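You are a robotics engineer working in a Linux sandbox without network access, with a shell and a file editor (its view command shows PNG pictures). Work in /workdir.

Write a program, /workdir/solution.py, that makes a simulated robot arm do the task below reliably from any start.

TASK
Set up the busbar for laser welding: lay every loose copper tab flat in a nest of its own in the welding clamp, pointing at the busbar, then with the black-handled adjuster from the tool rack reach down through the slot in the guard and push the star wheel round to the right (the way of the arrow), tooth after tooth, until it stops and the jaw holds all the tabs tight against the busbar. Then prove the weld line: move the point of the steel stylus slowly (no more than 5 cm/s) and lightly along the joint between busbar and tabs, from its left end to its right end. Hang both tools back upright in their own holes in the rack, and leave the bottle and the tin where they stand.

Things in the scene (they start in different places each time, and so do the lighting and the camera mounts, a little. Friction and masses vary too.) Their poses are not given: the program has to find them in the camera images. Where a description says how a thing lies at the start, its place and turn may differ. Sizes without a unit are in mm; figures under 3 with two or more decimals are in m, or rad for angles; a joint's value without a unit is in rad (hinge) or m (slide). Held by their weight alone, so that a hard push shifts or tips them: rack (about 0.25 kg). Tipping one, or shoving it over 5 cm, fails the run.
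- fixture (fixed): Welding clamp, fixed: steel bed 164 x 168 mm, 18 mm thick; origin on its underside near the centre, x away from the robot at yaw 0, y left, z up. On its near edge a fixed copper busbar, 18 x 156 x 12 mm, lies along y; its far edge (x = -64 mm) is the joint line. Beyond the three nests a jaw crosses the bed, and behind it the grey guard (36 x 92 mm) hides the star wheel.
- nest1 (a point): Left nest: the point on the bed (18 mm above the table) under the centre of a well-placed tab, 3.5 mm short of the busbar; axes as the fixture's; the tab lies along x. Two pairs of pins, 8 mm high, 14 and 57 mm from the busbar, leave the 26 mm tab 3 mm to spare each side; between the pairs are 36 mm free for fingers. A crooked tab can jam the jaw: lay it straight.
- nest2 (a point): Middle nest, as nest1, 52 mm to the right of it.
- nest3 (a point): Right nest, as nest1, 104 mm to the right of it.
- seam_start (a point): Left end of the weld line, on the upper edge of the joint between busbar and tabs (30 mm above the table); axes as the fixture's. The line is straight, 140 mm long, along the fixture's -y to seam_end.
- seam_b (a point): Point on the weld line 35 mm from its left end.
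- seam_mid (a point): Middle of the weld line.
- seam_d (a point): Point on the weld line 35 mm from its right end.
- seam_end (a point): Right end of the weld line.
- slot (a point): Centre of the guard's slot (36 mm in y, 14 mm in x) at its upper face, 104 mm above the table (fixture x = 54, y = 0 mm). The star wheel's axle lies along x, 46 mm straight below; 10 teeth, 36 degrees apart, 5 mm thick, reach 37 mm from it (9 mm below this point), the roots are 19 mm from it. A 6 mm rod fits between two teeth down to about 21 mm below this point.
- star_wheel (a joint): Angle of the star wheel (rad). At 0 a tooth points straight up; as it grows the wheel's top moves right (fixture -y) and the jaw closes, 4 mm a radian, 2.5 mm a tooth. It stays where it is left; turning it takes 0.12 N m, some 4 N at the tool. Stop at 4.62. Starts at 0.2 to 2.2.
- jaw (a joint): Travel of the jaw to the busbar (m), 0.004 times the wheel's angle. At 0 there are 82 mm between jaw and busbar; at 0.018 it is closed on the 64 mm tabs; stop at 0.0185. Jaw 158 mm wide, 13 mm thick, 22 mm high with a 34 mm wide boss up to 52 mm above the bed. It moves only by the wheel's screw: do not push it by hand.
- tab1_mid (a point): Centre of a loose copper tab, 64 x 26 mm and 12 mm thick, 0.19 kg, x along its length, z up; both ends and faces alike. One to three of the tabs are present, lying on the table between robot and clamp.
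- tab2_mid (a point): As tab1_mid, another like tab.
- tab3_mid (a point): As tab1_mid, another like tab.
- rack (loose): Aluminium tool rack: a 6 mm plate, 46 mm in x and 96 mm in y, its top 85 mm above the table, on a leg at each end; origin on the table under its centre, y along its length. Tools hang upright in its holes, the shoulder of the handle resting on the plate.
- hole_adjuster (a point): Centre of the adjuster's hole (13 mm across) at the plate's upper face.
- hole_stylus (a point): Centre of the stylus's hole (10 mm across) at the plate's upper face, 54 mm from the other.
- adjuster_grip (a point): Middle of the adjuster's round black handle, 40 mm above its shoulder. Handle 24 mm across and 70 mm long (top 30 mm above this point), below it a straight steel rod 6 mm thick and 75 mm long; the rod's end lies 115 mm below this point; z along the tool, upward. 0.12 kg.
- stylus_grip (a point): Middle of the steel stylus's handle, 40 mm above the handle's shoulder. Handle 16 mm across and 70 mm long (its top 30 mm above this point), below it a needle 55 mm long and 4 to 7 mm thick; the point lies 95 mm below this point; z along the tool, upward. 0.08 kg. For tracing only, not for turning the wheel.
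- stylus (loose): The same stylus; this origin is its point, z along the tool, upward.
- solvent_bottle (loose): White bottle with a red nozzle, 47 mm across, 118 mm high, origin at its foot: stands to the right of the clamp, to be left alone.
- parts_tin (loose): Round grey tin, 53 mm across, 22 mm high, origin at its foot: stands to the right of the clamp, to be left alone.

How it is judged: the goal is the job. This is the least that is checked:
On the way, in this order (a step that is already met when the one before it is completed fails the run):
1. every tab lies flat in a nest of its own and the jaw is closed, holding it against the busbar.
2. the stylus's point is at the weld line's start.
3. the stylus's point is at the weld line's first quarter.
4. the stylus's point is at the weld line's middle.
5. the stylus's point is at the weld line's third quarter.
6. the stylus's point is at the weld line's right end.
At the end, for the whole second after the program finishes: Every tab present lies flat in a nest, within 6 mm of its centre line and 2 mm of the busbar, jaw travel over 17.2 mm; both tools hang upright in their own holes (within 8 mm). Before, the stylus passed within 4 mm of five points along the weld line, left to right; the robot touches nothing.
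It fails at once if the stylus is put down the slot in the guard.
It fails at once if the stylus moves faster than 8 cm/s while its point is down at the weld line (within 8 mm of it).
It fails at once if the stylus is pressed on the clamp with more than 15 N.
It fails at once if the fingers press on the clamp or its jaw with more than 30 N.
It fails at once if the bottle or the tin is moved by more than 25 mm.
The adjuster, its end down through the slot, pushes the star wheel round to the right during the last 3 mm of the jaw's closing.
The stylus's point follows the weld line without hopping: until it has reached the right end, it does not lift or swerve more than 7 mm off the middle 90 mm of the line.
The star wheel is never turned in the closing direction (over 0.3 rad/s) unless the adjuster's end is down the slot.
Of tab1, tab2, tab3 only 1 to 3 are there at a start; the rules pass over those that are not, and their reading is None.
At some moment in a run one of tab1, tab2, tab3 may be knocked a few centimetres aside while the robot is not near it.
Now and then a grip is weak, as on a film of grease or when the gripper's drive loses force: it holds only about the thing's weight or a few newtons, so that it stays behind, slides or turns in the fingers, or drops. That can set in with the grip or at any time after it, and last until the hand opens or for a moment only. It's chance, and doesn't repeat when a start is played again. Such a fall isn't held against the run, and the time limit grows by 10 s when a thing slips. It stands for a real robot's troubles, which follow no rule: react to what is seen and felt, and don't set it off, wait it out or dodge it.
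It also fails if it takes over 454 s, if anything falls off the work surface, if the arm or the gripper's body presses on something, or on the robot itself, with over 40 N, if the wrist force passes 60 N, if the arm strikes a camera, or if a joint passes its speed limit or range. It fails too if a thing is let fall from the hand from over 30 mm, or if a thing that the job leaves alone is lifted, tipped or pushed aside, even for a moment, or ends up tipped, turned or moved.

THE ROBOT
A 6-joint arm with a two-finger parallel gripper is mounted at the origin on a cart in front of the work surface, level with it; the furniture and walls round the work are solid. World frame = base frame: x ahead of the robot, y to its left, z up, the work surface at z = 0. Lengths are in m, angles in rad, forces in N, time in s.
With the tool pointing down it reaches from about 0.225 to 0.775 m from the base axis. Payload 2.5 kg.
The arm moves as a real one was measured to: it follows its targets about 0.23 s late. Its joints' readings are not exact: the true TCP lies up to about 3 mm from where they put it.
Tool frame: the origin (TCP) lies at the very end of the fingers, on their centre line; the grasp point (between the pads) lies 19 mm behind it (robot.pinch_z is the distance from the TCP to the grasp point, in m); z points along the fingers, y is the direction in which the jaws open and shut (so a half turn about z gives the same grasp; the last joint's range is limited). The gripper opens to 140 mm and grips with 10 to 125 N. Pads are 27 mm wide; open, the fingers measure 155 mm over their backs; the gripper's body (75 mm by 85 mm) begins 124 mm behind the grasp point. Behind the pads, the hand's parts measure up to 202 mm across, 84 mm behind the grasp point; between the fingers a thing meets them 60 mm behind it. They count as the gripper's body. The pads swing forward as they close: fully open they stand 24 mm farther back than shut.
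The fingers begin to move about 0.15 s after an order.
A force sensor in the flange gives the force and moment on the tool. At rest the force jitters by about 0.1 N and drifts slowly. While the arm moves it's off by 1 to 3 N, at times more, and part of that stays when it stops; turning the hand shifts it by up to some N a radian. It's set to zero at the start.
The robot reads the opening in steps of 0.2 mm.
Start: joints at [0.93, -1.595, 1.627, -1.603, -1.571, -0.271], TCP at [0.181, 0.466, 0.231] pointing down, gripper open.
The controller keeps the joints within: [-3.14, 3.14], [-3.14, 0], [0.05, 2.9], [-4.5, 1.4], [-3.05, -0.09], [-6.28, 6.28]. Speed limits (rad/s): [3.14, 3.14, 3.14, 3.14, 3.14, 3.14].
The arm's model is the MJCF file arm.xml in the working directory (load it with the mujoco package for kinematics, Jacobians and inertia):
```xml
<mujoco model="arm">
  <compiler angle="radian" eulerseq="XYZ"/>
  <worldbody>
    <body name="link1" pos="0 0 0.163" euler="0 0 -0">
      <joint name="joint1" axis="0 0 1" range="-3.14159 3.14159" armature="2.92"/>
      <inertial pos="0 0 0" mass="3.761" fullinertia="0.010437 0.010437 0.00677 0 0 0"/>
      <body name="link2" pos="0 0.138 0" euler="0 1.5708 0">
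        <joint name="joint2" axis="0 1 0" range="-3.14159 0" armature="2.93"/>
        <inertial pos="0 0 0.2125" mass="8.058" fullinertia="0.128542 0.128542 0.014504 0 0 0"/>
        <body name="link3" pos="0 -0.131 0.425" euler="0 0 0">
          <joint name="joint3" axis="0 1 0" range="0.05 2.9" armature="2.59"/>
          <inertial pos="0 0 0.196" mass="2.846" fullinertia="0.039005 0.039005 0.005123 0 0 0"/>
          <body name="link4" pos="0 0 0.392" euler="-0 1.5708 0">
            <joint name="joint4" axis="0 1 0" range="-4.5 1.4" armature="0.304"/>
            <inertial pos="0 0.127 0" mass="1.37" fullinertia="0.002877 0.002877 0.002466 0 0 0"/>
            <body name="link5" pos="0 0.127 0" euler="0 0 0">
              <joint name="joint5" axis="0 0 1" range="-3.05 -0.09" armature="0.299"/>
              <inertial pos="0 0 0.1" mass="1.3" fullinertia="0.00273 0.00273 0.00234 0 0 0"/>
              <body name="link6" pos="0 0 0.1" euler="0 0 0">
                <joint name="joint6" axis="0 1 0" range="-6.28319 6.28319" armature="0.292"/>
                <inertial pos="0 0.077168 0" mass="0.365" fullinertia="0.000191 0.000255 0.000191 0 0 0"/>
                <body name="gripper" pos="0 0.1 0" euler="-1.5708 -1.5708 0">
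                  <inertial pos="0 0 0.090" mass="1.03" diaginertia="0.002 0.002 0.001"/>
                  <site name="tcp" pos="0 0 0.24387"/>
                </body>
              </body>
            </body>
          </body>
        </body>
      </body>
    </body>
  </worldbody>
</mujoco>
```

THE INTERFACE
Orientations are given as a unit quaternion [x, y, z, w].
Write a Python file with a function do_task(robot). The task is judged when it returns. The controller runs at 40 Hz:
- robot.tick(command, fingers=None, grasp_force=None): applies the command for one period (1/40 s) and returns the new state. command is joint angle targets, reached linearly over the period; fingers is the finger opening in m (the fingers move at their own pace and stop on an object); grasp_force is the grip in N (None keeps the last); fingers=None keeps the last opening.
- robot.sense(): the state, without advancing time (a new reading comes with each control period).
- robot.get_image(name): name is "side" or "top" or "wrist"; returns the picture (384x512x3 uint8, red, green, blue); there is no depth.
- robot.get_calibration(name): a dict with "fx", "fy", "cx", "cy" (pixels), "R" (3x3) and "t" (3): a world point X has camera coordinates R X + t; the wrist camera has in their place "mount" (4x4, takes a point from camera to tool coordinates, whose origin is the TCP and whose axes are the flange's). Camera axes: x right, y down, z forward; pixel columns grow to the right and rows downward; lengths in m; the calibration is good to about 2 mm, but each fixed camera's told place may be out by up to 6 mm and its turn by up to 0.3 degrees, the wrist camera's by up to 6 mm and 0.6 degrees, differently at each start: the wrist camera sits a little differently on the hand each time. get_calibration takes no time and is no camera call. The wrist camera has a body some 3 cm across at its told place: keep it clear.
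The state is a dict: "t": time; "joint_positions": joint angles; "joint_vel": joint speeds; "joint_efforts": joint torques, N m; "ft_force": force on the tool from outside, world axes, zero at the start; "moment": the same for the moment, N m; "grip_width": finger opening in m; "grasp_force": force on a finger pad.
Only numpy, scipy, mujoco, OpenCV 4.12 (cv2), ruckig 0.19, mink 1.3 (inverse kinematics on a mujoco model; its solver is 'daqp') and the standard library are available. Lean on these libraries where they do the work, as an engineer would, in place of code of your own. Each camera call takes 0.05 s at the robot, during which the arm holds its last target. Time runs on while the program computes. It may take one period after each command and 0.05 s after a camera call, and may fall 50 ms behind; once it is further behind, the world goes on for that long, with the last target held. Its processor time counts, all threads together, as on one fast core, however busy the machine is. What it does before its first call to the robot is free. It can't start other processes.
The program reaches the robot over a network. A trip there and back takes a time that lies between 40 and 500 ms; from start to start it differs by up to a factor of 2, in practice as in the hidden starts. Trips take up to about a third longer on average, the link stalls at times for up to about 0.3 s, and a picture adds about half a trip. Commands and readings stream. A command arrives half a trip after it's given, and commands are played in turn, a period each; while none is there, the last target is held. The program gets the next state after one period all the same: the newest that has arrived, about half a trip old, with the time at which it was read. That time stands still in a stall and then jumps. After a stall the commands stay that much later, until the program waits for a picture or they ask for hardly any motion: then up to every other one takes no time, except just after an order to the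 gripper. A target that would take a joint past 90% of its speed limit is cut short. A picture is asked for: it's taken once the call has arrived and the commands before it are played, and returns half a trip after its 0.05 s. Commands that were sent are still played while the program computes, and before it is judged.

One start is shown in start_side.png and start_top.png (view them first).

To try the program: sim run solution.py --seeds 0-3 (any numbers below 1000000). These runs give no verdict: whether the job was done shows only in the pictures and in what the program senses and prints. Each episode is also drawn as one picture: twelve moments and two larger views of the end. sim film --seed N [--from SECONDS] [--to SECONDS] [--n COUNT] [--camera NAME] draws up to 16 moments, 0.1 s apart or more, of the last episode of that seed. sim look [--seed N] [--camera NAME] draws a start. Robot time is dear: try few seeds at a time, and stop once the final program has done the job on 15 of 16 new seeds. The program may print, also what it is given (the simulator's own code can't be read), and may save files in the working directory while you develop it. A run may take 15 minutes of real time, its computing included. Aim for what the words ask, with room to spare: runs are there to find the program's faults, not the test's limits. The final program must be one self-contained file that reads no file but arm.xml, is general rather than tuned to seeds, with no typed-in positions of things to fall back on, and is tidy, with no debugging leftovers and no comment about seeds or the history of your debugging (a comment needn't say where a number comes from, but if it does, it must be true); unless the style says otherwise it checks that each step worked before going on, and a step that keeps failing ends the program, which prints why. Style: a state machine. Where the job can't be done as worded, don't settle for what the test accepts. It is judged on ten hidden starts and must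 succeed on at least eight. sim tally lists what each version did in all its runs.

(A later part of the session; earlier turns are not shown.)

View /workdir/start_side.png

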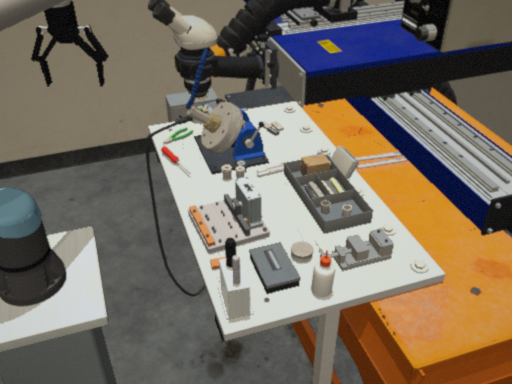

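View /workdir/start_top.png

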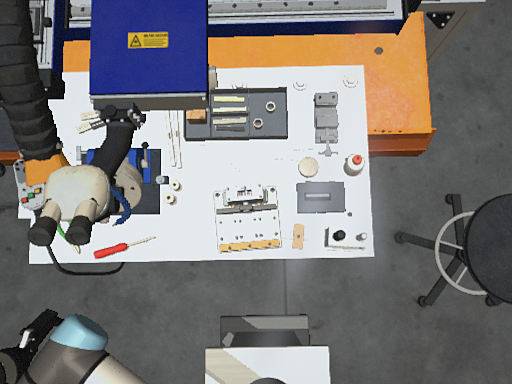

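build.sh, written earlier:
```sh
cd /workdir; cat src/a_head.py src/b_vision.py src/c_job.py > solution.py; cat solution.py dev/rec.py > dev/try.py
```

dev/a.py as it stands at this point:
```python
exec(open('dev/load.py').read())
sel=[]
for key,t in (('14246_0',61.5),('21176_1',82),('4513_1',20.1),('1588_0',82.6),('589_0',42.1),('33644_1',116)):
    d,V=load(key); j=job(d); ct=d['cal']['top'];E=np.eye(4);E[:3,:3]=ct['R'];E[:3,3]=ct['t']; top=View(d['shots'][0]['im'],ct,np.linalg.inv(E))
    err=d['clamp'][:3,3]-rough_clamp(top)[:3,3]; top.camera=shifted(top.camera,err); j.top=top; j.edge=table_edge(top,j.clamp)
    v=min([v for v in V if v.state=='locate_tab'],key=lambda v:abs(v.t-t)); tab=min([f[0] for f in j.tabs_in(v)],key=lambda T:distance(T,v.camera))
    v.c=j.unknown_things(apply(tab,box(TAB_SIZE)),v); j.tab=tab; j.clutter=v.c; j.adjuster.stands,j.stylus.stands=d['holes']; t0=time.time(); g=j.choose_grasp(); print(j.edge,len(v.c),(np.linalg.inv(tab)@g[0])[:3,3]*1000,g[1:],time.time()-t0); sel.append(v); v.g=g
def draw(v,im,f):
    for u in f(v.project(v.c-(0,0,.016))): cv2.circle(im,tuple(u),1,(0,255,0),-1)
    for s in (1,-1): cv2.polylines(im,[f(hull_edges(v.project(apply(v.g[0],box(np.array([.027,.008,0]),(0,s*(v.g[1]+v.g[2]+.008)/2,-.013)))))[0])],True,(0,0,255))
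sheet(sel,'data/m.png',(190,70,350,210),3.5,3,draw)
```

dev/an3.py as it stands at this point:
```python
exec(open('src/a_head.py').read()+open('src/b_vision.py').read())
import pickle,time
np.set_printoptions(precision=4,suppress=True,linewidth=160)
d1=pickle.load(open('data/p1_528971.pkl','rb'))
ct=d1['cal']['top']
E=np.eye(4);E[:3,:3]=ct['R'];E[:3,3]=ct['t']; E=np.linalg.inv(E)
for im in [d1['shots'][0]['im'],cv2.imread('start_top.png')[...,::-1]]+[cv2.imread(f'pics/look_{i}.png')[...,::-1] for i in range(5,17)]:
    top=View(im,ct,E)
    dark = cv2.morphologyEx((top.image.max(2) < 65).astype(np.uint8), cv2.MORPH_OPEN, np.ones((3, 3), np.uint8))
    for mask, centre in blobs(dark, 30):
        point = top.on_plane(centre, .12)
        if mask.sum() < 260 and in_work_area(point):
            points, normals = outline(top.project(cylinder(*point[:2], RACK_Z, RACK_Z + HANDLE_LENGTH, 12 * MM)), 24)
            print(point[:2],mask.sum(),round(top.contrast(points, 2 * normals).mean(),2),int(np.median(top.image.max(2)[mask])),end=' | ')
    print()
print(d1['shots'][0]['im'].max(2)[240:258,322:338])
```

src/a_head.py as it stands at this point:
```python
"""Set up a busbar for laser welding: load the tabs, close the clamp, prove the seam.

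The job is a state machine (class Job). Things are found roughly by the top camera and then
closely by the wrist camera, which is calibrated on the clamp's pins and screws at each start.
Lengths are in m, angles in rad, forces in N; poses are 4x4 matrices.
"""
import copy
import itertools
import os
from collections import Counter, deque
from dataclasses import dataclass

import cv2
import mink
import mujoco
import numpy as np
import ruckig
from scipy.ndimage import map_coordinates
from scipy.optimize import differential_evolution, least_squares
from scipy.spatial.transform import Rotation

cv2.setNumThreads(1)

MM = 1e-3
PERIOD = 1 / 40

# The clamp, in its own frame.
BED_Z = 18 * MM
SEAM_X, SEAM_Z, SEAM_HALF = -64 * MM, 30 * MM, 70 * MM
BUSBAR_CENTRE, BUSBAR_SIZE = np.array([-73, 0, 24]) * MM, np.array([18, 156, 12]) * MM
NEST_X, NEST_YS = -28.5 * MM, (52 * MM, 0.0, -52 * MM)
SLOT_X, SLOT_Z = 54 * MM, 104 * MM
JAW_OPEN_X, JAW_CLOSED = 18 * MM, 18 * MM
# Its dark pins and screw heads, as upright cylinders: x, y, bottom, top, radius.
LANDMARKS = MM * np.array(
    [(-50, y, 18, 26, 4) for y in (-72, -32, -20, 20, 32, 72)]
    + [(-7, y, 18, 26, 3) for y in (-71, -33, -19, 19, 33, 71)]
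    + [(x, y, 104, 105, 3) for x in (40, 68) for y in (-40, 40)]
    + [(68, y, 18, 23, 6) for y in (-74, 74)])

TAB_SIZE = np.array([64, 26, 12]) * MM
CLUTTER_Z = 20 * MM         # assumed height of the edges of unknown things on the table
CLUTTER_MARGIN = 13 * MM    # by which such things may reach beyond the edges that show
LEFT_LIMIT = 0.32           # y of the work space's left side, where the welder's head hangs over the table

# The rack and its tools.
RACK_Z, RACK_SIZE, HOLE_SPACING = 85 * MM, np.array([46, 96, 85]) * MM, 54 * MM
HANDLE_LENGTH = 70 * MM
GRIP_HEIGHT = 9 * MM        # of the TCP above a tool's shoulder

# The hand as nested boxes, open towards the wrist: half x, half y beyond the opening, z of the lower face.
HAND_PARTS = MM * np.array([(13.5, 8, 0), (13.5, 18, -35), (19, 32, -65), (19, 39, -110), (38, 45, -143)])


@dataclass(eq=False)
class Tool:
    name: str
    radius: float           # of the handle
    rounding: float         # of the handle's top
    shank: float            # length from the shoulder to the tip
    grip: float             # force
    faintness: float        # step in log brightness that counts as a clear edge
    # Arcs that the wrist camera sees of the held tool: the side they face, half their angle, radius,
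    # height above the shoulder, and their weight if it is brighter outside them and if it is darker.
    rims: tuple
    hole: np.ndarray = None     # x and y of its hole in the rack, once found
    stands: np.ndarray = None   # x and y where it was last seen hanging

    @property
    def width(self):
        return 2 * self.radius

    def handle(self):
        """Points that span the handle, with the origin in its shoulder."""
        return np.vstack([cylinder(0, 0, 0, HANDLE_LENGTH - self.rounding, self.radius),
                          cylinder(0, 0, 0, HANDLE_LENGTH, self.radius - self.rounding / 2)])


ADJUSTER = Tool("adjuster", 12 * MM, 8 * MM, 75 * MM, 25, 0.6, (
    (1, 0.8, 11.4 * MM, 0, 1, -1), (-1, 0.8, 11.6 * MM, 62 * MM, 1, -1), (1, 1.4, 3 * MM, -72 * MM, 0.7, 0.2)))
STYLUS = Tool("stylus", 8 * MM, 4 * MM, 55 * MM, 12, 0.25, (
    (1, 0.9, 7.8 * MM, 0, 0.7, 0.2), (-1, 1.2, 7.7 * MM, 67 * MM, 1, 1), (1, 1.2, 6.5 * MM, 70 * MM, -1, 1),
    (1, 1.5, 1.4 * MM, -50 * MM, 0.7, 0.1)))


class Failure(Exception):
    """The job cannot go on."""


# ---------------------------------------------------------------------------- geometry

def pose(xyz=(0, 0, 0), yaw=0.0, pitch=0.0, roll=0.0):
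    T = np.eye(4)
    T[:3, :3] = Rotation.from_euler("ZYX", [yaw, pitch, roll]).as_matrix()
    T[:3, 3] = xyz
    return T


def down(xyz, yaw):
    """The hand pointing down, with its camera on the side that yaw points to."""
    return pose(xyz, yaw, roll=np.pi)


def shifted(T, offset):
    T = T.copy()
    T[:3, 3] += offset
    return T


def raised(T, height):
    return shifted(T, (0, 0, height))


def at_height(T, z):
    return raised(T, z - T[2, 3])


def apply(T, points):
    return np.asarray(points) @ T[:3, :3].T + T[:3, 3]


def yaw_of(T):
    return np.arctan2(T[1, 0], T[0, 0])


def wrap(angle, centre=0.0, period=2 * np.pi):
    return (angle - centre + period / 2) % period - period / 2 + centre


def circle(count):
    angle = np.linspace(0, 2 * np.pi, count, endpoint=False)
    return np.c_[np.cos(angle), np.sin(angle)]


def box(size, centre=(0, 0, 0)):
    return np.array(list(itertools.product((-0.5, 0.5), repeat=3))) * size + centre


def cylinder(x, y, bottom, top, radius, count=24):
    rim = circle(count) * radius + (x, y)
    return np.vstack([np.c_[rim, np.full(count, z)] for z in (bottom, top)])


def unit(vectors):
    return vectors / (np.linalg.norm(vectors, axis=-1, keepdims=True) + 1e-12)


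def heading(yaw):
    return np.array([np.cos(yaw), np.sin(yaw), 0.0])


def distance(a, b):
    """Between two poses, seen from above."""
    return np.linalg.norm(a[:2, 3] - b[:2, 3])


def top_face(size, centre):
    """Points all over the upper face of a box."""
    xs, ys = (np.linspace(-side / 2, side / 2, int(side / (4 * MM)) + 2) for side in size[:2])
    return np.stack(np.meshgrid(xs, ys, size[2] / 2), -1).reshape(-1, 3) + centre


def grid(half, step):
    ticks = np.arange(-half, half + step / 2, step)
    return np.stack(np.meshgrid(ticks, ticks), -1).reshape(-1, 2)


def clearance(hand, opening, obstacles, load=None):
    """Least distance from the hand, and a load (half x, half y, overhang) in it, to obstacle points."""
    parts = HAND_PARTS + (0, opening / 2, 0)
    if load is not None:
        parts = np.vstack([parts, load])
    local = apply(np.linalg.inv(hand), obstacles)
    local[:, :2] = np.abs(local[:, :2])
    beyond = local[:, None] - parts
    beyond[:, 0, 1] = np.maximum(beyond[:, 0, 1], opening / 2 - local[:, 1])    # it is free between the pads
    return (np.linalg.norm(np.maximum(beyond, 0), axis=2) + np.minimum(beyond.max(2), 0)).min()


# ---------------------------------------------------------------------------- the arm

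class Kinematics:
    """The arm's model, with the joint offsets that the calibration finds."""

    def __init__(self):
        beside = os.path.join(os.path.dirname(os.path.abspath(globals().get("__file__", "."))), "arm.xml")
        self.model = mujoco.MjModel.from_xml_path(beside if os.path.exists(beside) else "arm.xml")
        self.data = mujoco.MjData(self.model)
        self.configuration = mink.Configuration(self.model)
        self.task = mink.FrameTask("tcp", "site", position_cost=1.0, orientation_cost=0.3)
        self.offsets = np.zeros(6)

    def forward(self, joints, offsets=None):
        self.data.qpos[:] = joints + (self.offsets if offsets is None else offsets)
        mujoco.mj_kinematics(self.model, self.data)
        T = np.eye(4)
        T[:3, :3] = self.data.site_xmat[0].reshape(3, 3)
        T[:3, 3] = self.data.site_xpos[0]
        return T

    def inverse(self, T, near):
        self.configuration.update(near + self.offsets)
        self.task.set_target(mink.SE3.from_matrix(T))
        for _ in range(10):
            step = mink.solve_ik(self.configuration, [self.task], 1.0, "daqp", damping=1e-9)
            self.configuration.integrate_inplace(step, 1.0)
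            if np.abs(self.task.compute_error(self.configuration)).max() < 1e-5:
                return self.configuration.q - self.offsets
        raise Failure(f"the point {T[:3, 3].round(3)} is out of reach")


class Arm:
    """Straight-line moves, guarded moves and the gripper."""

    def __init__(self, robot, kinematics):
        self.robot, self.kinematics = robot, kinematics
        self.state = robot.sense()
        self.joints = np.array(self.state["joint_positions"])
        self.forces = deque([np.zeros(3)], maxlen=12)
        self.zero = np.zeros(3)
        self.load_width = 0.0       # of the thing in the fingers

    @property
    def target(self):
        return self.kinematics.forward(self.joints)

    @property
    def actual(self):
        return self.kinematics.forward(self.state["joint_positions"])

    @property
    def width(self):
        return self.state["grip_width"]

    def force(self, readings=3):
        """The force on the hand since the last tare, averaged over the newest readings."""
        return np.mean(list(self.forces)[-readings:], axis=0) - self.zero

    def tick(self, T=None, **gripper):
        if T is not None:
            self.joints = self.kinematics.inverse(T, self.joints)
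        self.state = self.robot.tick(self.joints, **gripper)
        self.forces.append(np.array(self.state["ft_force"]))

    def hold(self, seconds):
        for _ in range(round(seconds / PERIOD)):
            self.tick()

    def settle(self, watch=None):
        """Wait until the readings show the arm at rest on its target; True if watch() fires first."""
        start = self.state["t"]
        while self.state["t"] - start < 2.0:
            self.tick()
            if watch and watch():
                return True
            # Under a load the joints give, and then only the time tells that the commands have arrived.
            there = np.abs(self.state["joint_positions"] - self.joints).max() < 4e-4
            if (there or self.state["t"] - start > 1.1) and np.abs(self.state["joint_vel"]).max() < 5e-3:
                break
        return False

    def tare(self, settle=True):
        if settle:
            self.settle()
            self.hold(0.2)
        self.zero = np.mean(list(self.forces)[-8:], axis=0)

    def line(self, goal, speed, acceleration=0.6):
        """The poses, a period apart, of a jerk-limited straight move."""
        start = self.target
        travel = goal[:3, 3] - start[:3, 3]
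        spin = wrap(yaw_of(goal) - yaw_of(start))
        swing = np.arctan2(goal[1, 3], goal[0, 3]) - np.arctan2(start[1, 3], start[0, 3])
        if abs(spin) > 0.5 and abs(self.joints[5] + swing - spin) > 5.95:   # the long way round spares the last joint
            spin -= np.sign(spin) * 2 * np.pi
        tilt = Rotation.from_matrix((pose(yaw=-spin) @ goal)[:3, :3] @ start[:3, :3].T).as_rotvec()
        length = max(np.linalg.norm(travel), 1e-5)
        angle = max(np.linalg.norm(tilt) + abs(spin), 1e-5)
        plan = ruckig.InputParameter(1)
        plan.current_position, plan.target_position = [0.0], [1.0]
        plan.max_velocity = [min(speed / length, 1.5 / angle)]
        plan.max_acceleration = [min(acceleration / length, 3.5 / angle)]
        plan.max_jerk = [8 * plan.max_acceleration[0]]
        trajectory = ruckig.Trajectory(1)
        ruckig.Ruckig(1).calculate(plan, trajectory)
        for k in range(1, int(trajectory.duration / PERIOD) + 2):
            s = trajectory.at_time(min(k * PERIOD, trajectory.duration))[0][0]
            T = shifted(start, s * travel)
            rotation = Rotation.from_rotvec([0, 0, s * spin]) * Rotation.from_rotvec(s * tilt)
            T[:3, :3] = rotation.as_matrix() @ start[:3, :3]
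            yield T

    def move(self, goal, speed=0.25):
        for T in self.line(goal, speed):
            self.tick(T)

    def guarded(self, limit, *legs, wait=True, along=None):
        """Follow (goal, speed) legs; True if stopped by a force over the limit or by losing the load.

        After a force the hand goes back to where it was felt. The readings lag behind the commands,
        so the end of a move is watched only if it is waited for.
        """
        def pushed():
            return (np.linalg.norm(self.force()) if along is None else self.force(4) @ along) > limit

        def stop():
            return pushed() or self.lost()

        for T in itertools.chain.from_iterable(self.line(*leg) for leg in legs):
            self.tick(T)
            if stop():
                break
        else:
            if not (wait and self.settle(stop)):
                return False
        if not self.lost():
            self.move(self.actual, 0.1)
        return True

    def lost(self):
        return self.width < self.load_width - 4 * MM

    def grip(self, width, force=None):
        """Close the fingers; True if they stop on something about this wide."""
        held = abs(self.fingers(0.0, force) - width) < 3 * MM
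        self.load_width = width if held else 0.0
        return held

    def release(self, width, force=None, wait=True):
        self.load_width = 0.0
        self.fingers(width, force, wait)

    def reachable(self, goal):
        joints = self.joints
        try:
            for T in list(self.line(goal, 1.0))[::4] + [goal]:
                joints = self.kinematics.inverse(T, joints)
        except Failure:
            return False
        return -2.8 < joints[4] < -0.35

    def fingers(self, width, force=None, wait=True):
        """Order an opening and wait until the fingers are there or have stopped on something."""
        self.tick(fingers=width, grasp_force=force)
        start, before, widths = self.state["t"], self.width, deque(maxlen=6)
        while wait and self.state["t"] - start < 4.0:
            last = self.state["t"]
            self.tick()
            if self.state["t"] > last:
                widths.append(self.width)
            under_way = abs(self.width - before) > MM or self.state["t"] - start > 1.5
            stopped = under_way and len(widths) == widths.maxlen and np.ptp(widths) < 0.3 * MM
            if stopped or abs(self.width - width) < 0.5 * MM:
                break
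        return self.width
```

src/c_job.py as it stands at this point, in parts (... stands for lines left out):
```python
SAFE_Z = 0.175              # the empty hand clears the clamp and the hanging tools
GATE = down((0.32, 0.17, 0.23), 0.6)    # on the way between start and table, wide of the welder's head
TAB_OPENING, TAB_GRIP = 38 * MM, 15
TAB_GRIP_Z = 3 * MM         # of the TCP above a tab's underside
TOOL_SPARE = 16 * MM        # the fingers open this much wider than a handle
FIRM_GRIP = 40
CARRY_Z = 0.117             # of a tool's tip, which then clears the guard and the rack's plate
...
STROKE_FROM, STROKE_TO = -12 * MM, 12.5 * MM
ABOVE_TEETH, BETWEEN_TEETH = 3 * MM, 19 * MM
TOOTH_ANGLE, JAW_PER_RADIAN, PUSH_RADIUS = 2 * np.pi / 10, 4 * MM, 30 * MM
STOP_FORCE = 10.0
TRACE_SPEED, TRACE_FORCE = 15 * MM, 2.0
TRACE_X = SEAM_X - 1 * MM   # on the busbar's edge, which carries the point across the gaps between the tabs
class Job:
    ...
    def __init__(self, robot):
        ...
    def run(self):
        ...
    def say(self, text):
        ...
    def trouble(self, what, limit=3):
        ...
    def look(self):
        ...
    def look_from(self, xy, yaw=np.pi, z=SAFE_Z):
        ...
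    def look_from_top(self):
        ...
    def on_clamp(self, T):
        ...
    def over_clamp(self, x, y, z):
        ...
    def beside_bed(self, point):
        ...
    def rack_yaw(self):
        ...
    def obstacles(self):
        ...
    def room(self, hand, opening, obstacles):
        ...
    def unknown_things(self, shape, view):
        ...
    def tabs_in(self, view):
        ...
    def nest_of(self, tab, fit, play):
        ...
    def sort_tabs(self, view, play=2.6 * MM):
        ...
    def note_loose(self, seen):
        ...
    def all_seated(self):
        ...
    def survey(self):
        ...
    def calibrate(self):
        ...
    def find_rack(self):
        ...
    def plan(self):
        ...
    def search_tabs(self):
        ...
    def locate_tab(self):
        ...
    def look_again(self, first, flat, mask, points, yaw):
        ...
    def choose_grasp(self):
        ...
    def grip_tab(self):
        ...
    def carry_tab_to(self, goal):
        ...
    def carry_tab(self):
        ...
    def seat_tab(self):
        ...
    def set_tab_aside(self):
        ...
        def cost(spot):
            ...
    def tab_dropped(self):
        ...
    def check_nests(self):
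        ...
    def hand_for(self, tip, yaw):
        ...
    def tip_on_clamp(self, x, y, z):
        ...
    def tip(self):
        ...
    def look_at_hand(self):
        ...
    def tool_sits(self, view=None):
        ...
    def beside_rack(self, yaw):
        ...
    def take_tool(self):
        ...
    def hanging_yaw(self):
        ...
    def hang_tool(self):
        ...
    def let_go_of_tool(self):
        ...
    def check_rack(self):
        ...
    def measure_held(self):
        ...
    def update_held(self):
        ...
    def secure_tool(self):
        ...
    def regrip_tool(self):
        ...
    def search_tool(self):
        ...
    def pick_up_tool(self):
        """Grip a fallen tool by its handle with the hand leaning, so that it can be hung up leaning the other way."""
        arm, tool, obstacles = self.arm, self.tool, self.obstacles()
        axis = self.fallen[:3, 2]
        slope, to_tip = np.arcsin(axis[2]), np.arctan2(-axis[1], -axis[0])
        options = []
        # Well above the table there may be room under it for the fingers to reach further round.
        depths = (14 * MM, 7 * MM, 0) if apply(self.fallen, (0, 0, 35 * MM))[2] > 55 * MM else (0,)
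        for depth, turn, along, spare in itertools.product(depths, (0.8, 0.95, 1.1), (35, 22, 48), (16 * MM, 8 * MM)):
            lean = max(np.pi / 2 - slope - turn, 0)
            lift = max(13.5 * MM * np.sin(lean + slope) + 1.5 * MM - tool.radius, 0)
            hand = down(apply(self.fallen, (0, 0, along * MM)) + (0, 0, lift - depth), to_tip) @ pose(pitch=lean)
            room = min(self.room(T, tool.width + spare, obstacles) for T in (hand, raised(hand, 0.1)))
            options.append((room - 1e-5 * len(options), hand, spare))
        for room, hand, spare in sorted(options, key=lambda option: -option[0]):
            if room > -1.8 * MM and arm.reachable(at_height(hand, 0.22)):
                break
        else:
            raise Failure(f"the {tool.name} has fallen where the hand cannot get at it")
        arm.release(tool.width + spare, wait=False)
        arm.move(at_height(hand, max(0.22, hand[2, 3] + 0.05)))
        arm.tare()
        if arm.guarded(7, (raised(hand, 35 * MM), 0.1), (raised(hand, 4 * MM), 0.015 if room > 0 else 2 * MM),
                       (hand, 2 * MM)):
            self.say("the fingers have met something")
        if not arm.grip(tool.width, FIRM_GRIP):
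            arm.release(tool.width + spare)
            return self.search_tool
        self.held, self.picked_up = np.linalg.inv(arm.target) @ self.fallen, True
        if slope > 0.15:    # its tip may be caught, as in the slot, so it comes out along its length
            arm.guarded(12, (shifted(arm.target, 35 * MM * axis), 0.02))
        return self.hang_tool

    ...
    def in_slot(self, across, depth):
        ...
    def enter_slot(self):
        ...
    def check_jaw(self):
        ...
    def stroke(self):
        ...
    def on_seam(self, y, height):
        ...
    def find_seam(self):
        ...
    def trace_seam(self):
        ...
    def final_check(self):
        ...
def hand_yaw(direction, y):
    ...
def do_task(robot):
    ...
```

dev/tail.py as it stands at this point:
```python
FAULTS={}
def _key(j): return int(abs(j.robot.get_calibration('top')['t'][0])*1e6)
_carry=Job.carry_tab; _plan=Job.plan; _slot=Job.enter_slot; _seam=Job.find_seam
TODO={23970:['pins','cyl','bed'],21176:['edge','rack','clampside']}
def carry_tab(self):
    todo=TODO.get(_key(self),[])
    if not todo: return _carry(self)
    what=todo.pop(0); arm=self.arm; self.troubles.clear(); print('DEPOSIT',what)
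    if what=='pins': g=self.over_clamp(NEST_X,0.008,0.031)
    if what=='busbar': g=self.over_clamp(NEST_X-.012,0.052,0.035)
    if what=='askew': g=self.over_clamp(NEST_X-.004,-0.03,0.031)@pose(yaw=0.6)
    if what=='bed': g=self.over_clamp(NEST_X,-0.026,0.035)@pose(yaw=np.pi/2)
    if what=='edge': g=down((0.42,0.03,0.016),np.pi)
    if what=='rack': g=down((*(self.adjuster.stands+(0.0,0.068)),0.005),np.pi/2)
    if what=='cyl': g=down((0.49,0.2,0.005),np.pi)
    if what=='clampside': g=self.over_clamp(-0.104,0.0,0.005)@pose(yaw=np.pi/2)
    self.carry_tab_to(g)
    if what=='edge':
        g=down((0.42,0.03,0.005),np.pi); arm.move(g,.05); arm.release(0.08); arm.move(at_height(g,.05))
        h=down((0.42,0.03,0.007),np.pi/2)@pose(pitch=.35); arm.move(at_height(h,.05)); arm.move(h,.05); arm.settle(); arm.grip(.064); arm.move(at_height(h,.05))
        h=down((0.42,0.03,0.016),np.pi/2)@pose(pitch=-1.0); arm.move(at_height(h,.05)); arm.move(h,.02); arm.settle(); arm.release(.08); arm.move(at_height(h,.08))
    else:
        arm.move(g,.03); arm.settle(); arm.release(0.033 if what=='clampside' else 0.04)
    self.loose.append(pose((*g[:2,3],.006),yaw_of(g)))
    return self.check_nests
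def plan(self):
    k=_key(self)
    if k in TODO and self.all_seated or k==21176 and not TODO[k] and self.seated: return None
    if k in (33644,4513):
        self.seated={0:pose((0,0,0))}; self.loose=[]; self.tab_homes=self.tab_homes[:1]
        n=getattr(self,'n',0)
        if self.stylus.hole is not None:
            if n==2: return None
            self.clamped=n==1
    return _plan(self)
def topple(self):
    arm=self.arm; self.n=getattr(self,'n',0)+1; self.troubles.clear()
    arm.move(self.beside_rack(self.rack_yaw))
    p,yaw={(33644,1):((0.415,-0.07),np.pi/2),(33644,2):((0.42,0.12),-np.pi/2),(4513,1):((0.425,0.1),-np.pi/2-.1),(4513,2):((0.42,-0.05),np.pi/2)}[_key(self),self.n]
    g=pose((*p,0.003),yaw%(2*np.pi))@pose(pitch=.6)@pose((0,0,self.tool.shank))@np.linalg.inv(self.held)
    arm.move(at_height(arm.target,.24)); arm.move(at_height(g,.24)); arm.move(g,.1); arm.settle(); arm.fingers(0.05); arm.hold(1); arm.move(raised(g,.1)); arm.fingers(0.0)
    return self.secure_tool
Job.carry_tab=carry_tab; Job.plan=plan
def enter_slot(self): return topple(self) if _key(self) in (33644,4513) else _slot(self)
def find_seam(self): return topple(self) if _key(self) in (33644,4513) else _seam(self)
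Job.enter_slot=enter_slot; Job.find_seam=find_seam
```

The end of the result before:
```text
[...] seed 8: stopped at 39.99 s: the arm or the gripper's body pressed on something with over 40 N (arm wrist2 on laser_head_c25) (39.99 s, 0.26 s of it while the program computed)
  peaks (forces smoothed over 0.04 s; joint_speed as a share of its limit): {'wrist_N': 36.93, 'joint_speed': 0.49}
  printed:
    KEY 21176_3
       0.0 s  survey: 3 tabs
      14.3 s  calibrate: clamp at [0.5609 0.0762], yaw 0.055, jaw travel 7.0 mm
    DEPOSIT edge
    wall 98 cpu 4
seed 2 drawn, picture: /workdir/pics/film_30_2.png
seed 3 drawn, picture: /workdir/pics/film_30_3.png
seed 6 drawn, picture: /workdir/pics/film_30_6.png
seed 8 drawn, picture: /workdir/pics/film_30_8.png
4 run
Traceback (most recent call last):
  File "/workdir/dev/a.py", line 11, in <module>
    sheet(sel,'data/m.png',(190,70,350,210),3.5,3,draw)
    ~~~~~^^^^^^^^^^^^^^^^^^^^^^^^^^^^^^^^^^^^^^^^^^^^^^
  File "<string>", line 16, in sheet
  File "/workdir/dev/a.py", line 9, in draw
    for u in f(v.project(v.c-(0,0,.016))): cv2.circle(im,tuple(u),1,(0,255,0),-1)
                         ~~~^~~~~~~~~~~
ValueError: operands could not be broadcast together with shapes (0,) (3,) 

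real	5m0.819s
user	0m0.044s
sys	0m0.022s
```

```bash
cd /workdir; cat > dev/a.py <<'E'
exec(open('dev/load.py').read())
d,V=load('33644_2'); traces(d,68,78,'data/b.png')
for l in d['log']:
    if 75.0<l[1]['t']<75.04: print(K.forward(l[0]))
E
python3 dev/a.py; sim film --seed 2 --from 72 --to 76.5 --n 9 --camera wrist
```

View /workdir/data/b.png

View /workdir/pics/part_6_2.png

```text
[[-0.0021 -1.     -0.001   0.416 ]
 [-0.8912  0.0023 -0.4536  0.0351]
 [ 0.4536  0.     -0.8912  0.012 ]
 [ 0.      0.      0.      1.    ]]
picture: /workdir/pics/part_6_2.png
```

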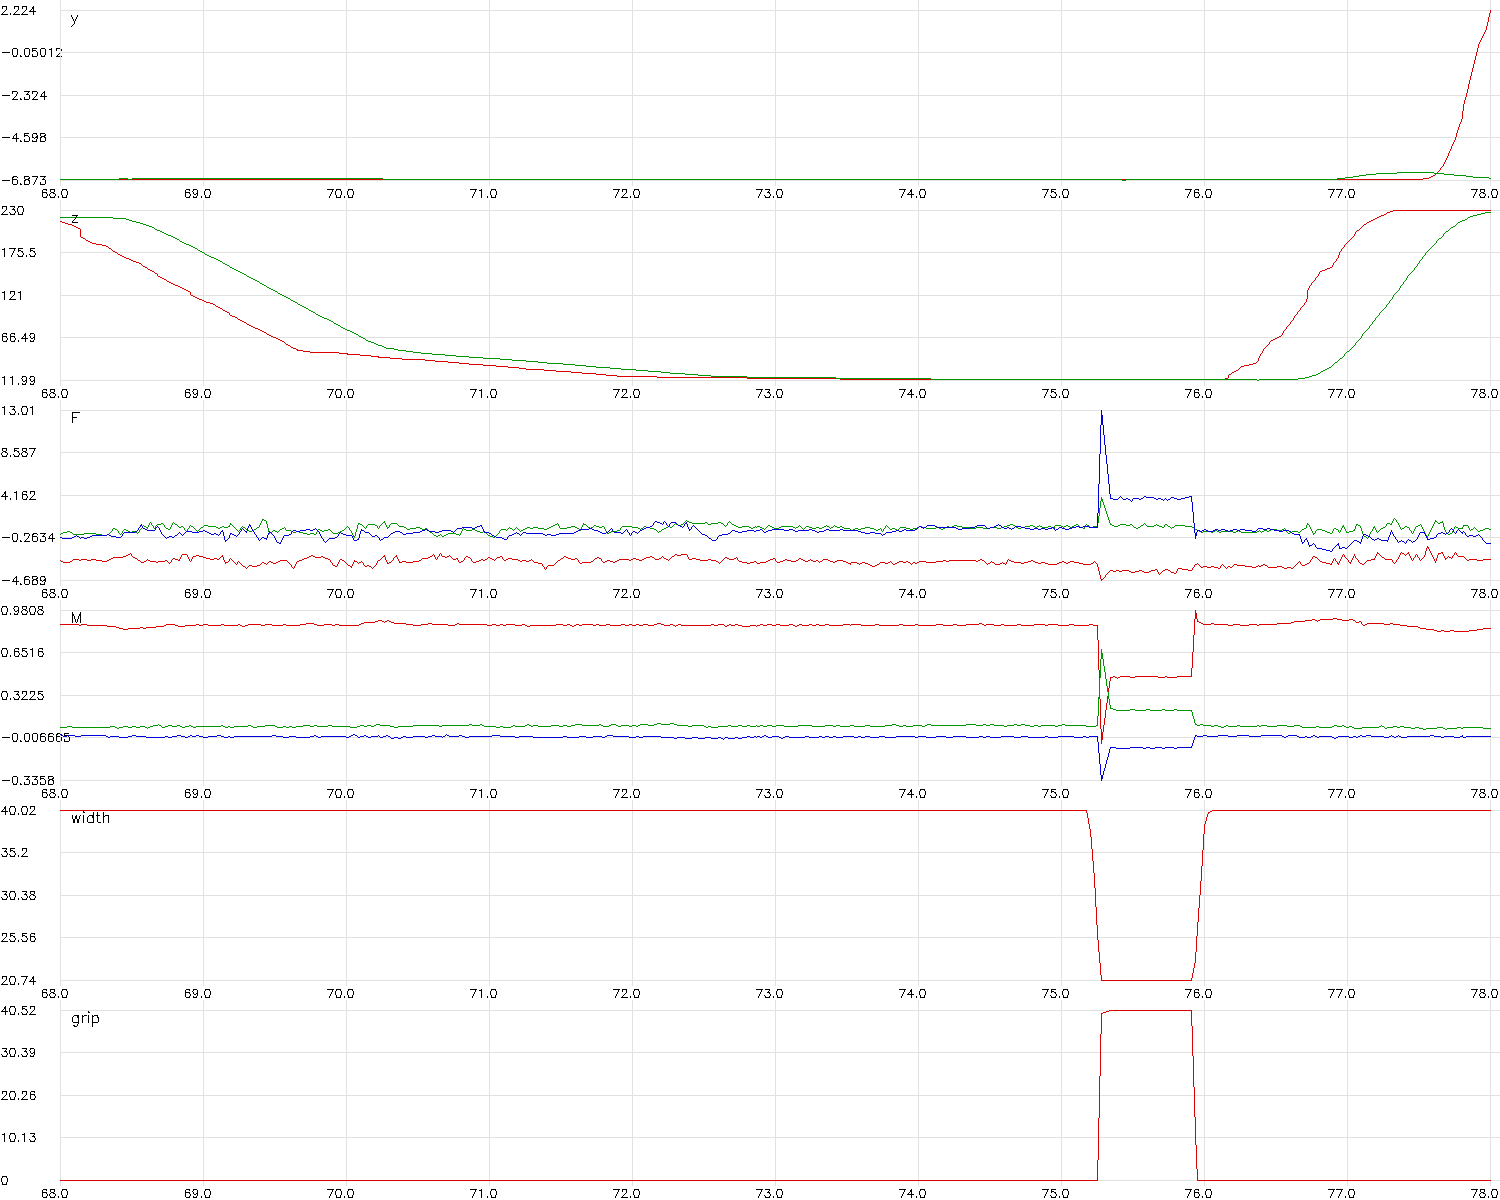

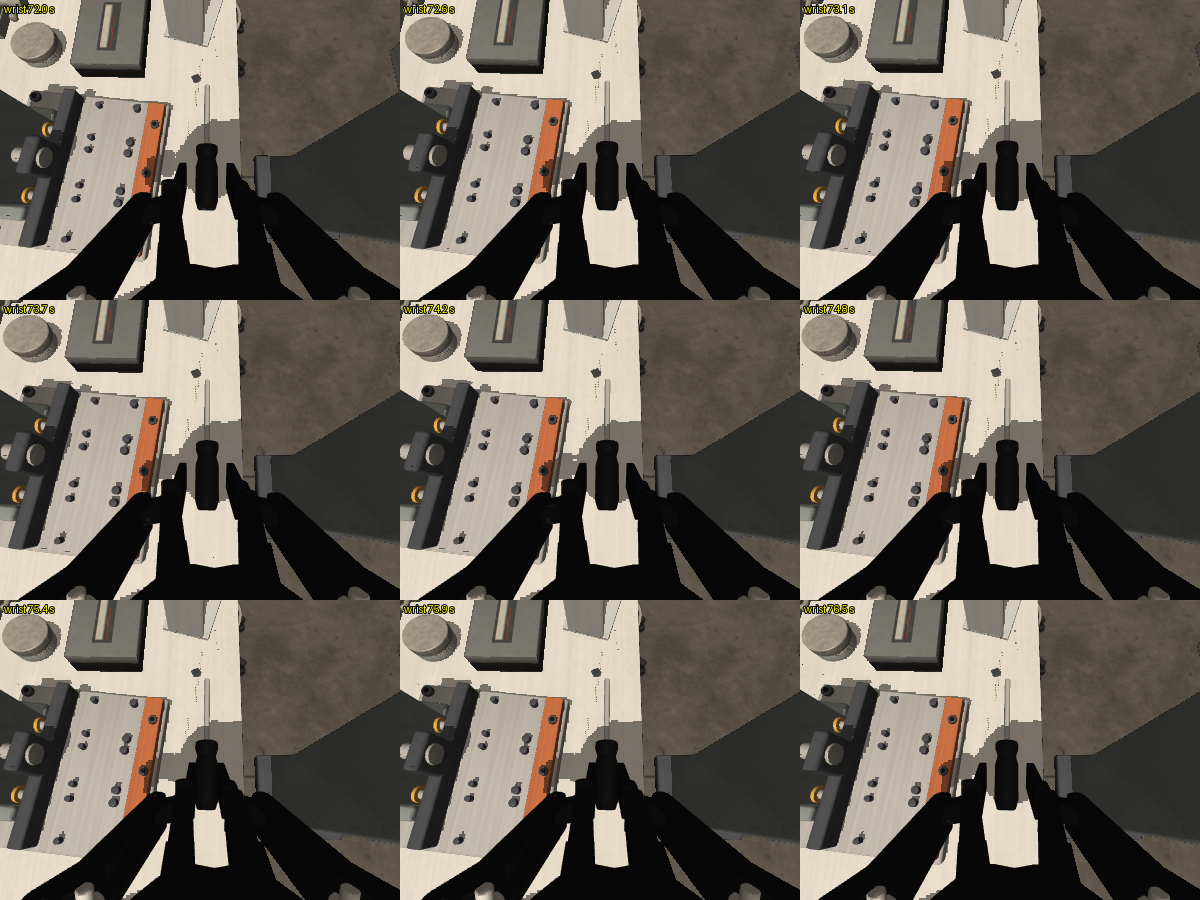

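```bash
cd /workdir; python3 - <<'E'
s=open('src/a_head.py').read()
s=s.replace('''        held = abs(self.fingers(0.0, force) - width) < 3 * MM
        self.load_width = width if held else 0.0''','''        held = -6 * MM < self.fingers(0.0, force) - width < 3 * MM      # the fingers flex, so it reads low
        self.load_width = self.width if held else 0.0''')
open('src/a_head.py','w').write(s)
s=open('src/c_job.py').read()
s=s.replace("lift = max(13.5 * MM * np.sin(lean + slope) + 1.5 * MM - tool.radius, 0)","lift = 13.5 * MM * np.sin(lean + slope) + 2.5 * MM - tool.radius     # keeps the pads' corners off the table")
open('src/c_job.py','w').write(s)
s=open('dev/tail.py').read()
s=s.replace("TODO={23970:['pins','cyl','bed'],21176:['edge','rack','clampside']}","TODO={14246:['clampside','rack'],24630:['edge']}").replace("0.42,0.03,","0.43,-0.05,").replace("if k in TODO and self.all_seated or k==21176 and not TODO[k] and self.seated","if k in TODO and not TODO[k] and (self.all_seated or len(self.seated)>1)")
s=s.replace("    if not todo: return _carry(self)","    if not todo or (_key(self)==24630 and len(self.seated)<2) or (_key(self)==14246 and len(self.seated)<2): return _carry(self)").replace("(self.all_seated or len(self.seated)>1)","self.all_seated")
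open('dev/tail.py','w').write(s)
E
sh dev/build.sh; cat dev/try.py dev/tail.py > dev/inject.py; time sim run dev/inject.py --seeds 2,6,5,11
```

```text
seed 2: ran (187.55 s, 1.8 s of it while the program computed)
  peaks (forces smoothed over 0.04 s; joint_speed as a share of its limit): {'wrist_N': 4.25, 'joint_speed': 0.68}
  printed:
    KEY 33644_3
       0.0 s  survey: 1 tabs
      14.3 s  calibrate: clamp at [0.5517 0.0271], yaw -0.109, jaw travel 5.8 mm
      21.7 s  find_rack: adjuster [ 0.4391 -0.166 ] (0.98), stylus [ 0.424  -0.2179] (0.99)
      40.5 s  secure_tool: the adjuster has slipped or struck something
      44.0 s  check_rack: adjuster [ 4. -7.] 0.10
      44.0 s  check_rack: stylus [ 0.4 -0.2] 0.99
      47.2 s  check_rack: adjuster [ 4.6 -7. ] 0.11
      47.2 s  search_tool: the adjuster is not in the rack
      64.0 s  search_tool: near [0.415 0.013 0.02 ]: [ 0.4161 -0.0053  0.012 ] [-0.  1.  0.] score 0.79
     103.1 s  check_rack: adjuster [0.8 0.2] 0.99
     103.1 s  check_rack: stylus [ 0.4 -0.2] 0.99
     123.0 s  secure_tool: the stylus has slipped or struck something
     128.1 s  check_rack: adjuster [0.8 0. ] 0.99
     128.1 s  check_rack: stylus [-0.2 -2.8] 0.30
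     131.3 s  check_rack: stylus [-1.2 -2.6] 0.29
     131.3 s  search_tool: the stylus is not in the rack
     148.1 s  search_tool: near [0.419 0.061 0.02 ]: [0.4196 0.0876 0.008 ] [ 0. -1.  0.] score 0.77
     185.9 s  check_rack: adjuster [0.8 0. ] 0.99
     185.9 s  check_rack: stylus [-0.6  0.6] 0.99
    wall 342 cpu 17
seed 6: ran (146.35 s, 2.06 s of it while the program computed)
  peaks (forces smoothed over 0.04 s; joint_speed as a share of its limit): {'wrist_N': 4.01, 'joint_speed': 0.66}
  printed:
    KEY 4513_3
       0.0 s  survey: 1 tabs
      14.0 s  calibrate: clamp at [0.5553 0.0244], yaw -0.036, jaw travel 3.3 mm
      21.1 s  find_rack: adjuster [ 0.4417 -0.1593] (0.99), stylus [ 0.436  -0.2129] (1.00)
      41.0 s  secure_tool: the adjuster has slipped or struck something
      46.2 s  check_rack: adjuster [ 5.  -5.2] 0.06
      46.2 s  check_rack: stylus [0. 0.] 1.00
      49.2 s  check_rack: adjuster [ 5.4 -5.2] 0.07
      49.2 s  search_tool: the adjuster is not in the rack
      65.5 s  search_tool: near [0.416 0.005 0.02 ]: [0.4198 0.0374 0.012 ] [-0.09 -1.    0.  ] score 0.76
     103.0 s  check_rack: adjuster [-0.6  0.4] 0.99
     103.0 s  check_rack: stylus [0. 0.] 1.00
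     121.1 s  secure_tool: the stylus has slipped or struck something
     124.5 s  check_rack: adjuster [-0.6  0.4] 0.99
     124.5 s  check_rack: stylus [ 0.  -2.8] 0.19
     127.6 s  check_rack: stylus [ 0.  -2.4] 0.21
     127.6 s  search_tool: the stylus is not in the rack
     143.9 s  search_tool: near [ 0.443 -0.223  0.02 ]: [ 0.4911 -0.1649  0.0212] [-0.1  -0.99  0.1 ] score 0.56
     143.9 s  pick_up_tool: giving up: the stylus has fallen where the hand cannot get at it
    wall 261 cpu 15
seed 5: stopped at 133.49 s: the arm or the gripper's body pressed on something with over 40 N (133.49 s, 0.55 s of it while the program computed)
  peaks (forces smoothed over 0.04 s; joint_speed as a share of its limit): {'wrist_N': 5.42, 'joint_speed': 0.5}
  printed:
    KEY 24630_2
       0.0 s  survey: 3 tabs
      14.1 s  calibrate: clamp at [0.587  0.0521], yaw -0.061, jaw travel 3.7 mm
      24.6 s  tab_dropped: the tab has slipped out of the fingers
      28.5 s  check_nests: 0 of 3 tabs seated
      48.0 s  check_nests: 1 of 3 tabs seated
      67.2 s  check_nests: 1 of 3 tabs seated
      87.0 s  check_nests: 2 of 3 tabs seated
    DEPOSIT edge
     115.6 s  check_nests: 2 of 3 tabs seated
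    wall 261 cpu 11
seed 11: stopped at 84.10 s: the force at the wrist passed 60 N (84.1 s, 0.22 s of it while the program computed)
  peaks (forces smoothed over 0.04 s; joint_speed as a share of its limit): {'wrist_N': 62.56, 'joint_speed': 0.5}
  printed:
    KEY 14246_1
       0.0 s  survey: 3 tabs
      13.5 s  calibrate: clamp at [0.575  0.0352], yaw -0.116, jaw travel 2.5 mm
      20.5 s  find_rack: adjuster [ 0.4287 -0.1586] (0.99), stylus [ 0.4167 -0.2112] (0.96)
      29.2 s  tab_dropped: the tab has slipped out of the fingers
      32.8 s  check_nests: 0 of 3 tabs seated
      51.7 s  check_nests: 1 of 3 tabs seated
      70.3 s  check_nests: 2 of 3 tabs seated
    DEPOSIT clampside
    wall 161 cpu 7
seed 2 drawn, picture: /workdir/pics/film_34_2.png
seed 5 drawn, picture: /workdir/pics/film_34_5.png
seed 6 drawn, picture: /workdir/pics/film_34_6.png
seed 11 drawn, picture: /workdir/pics/film_34_11.png
4 run

real	6m5.038s
user	0m0.056s
sys	0m0.009s
```

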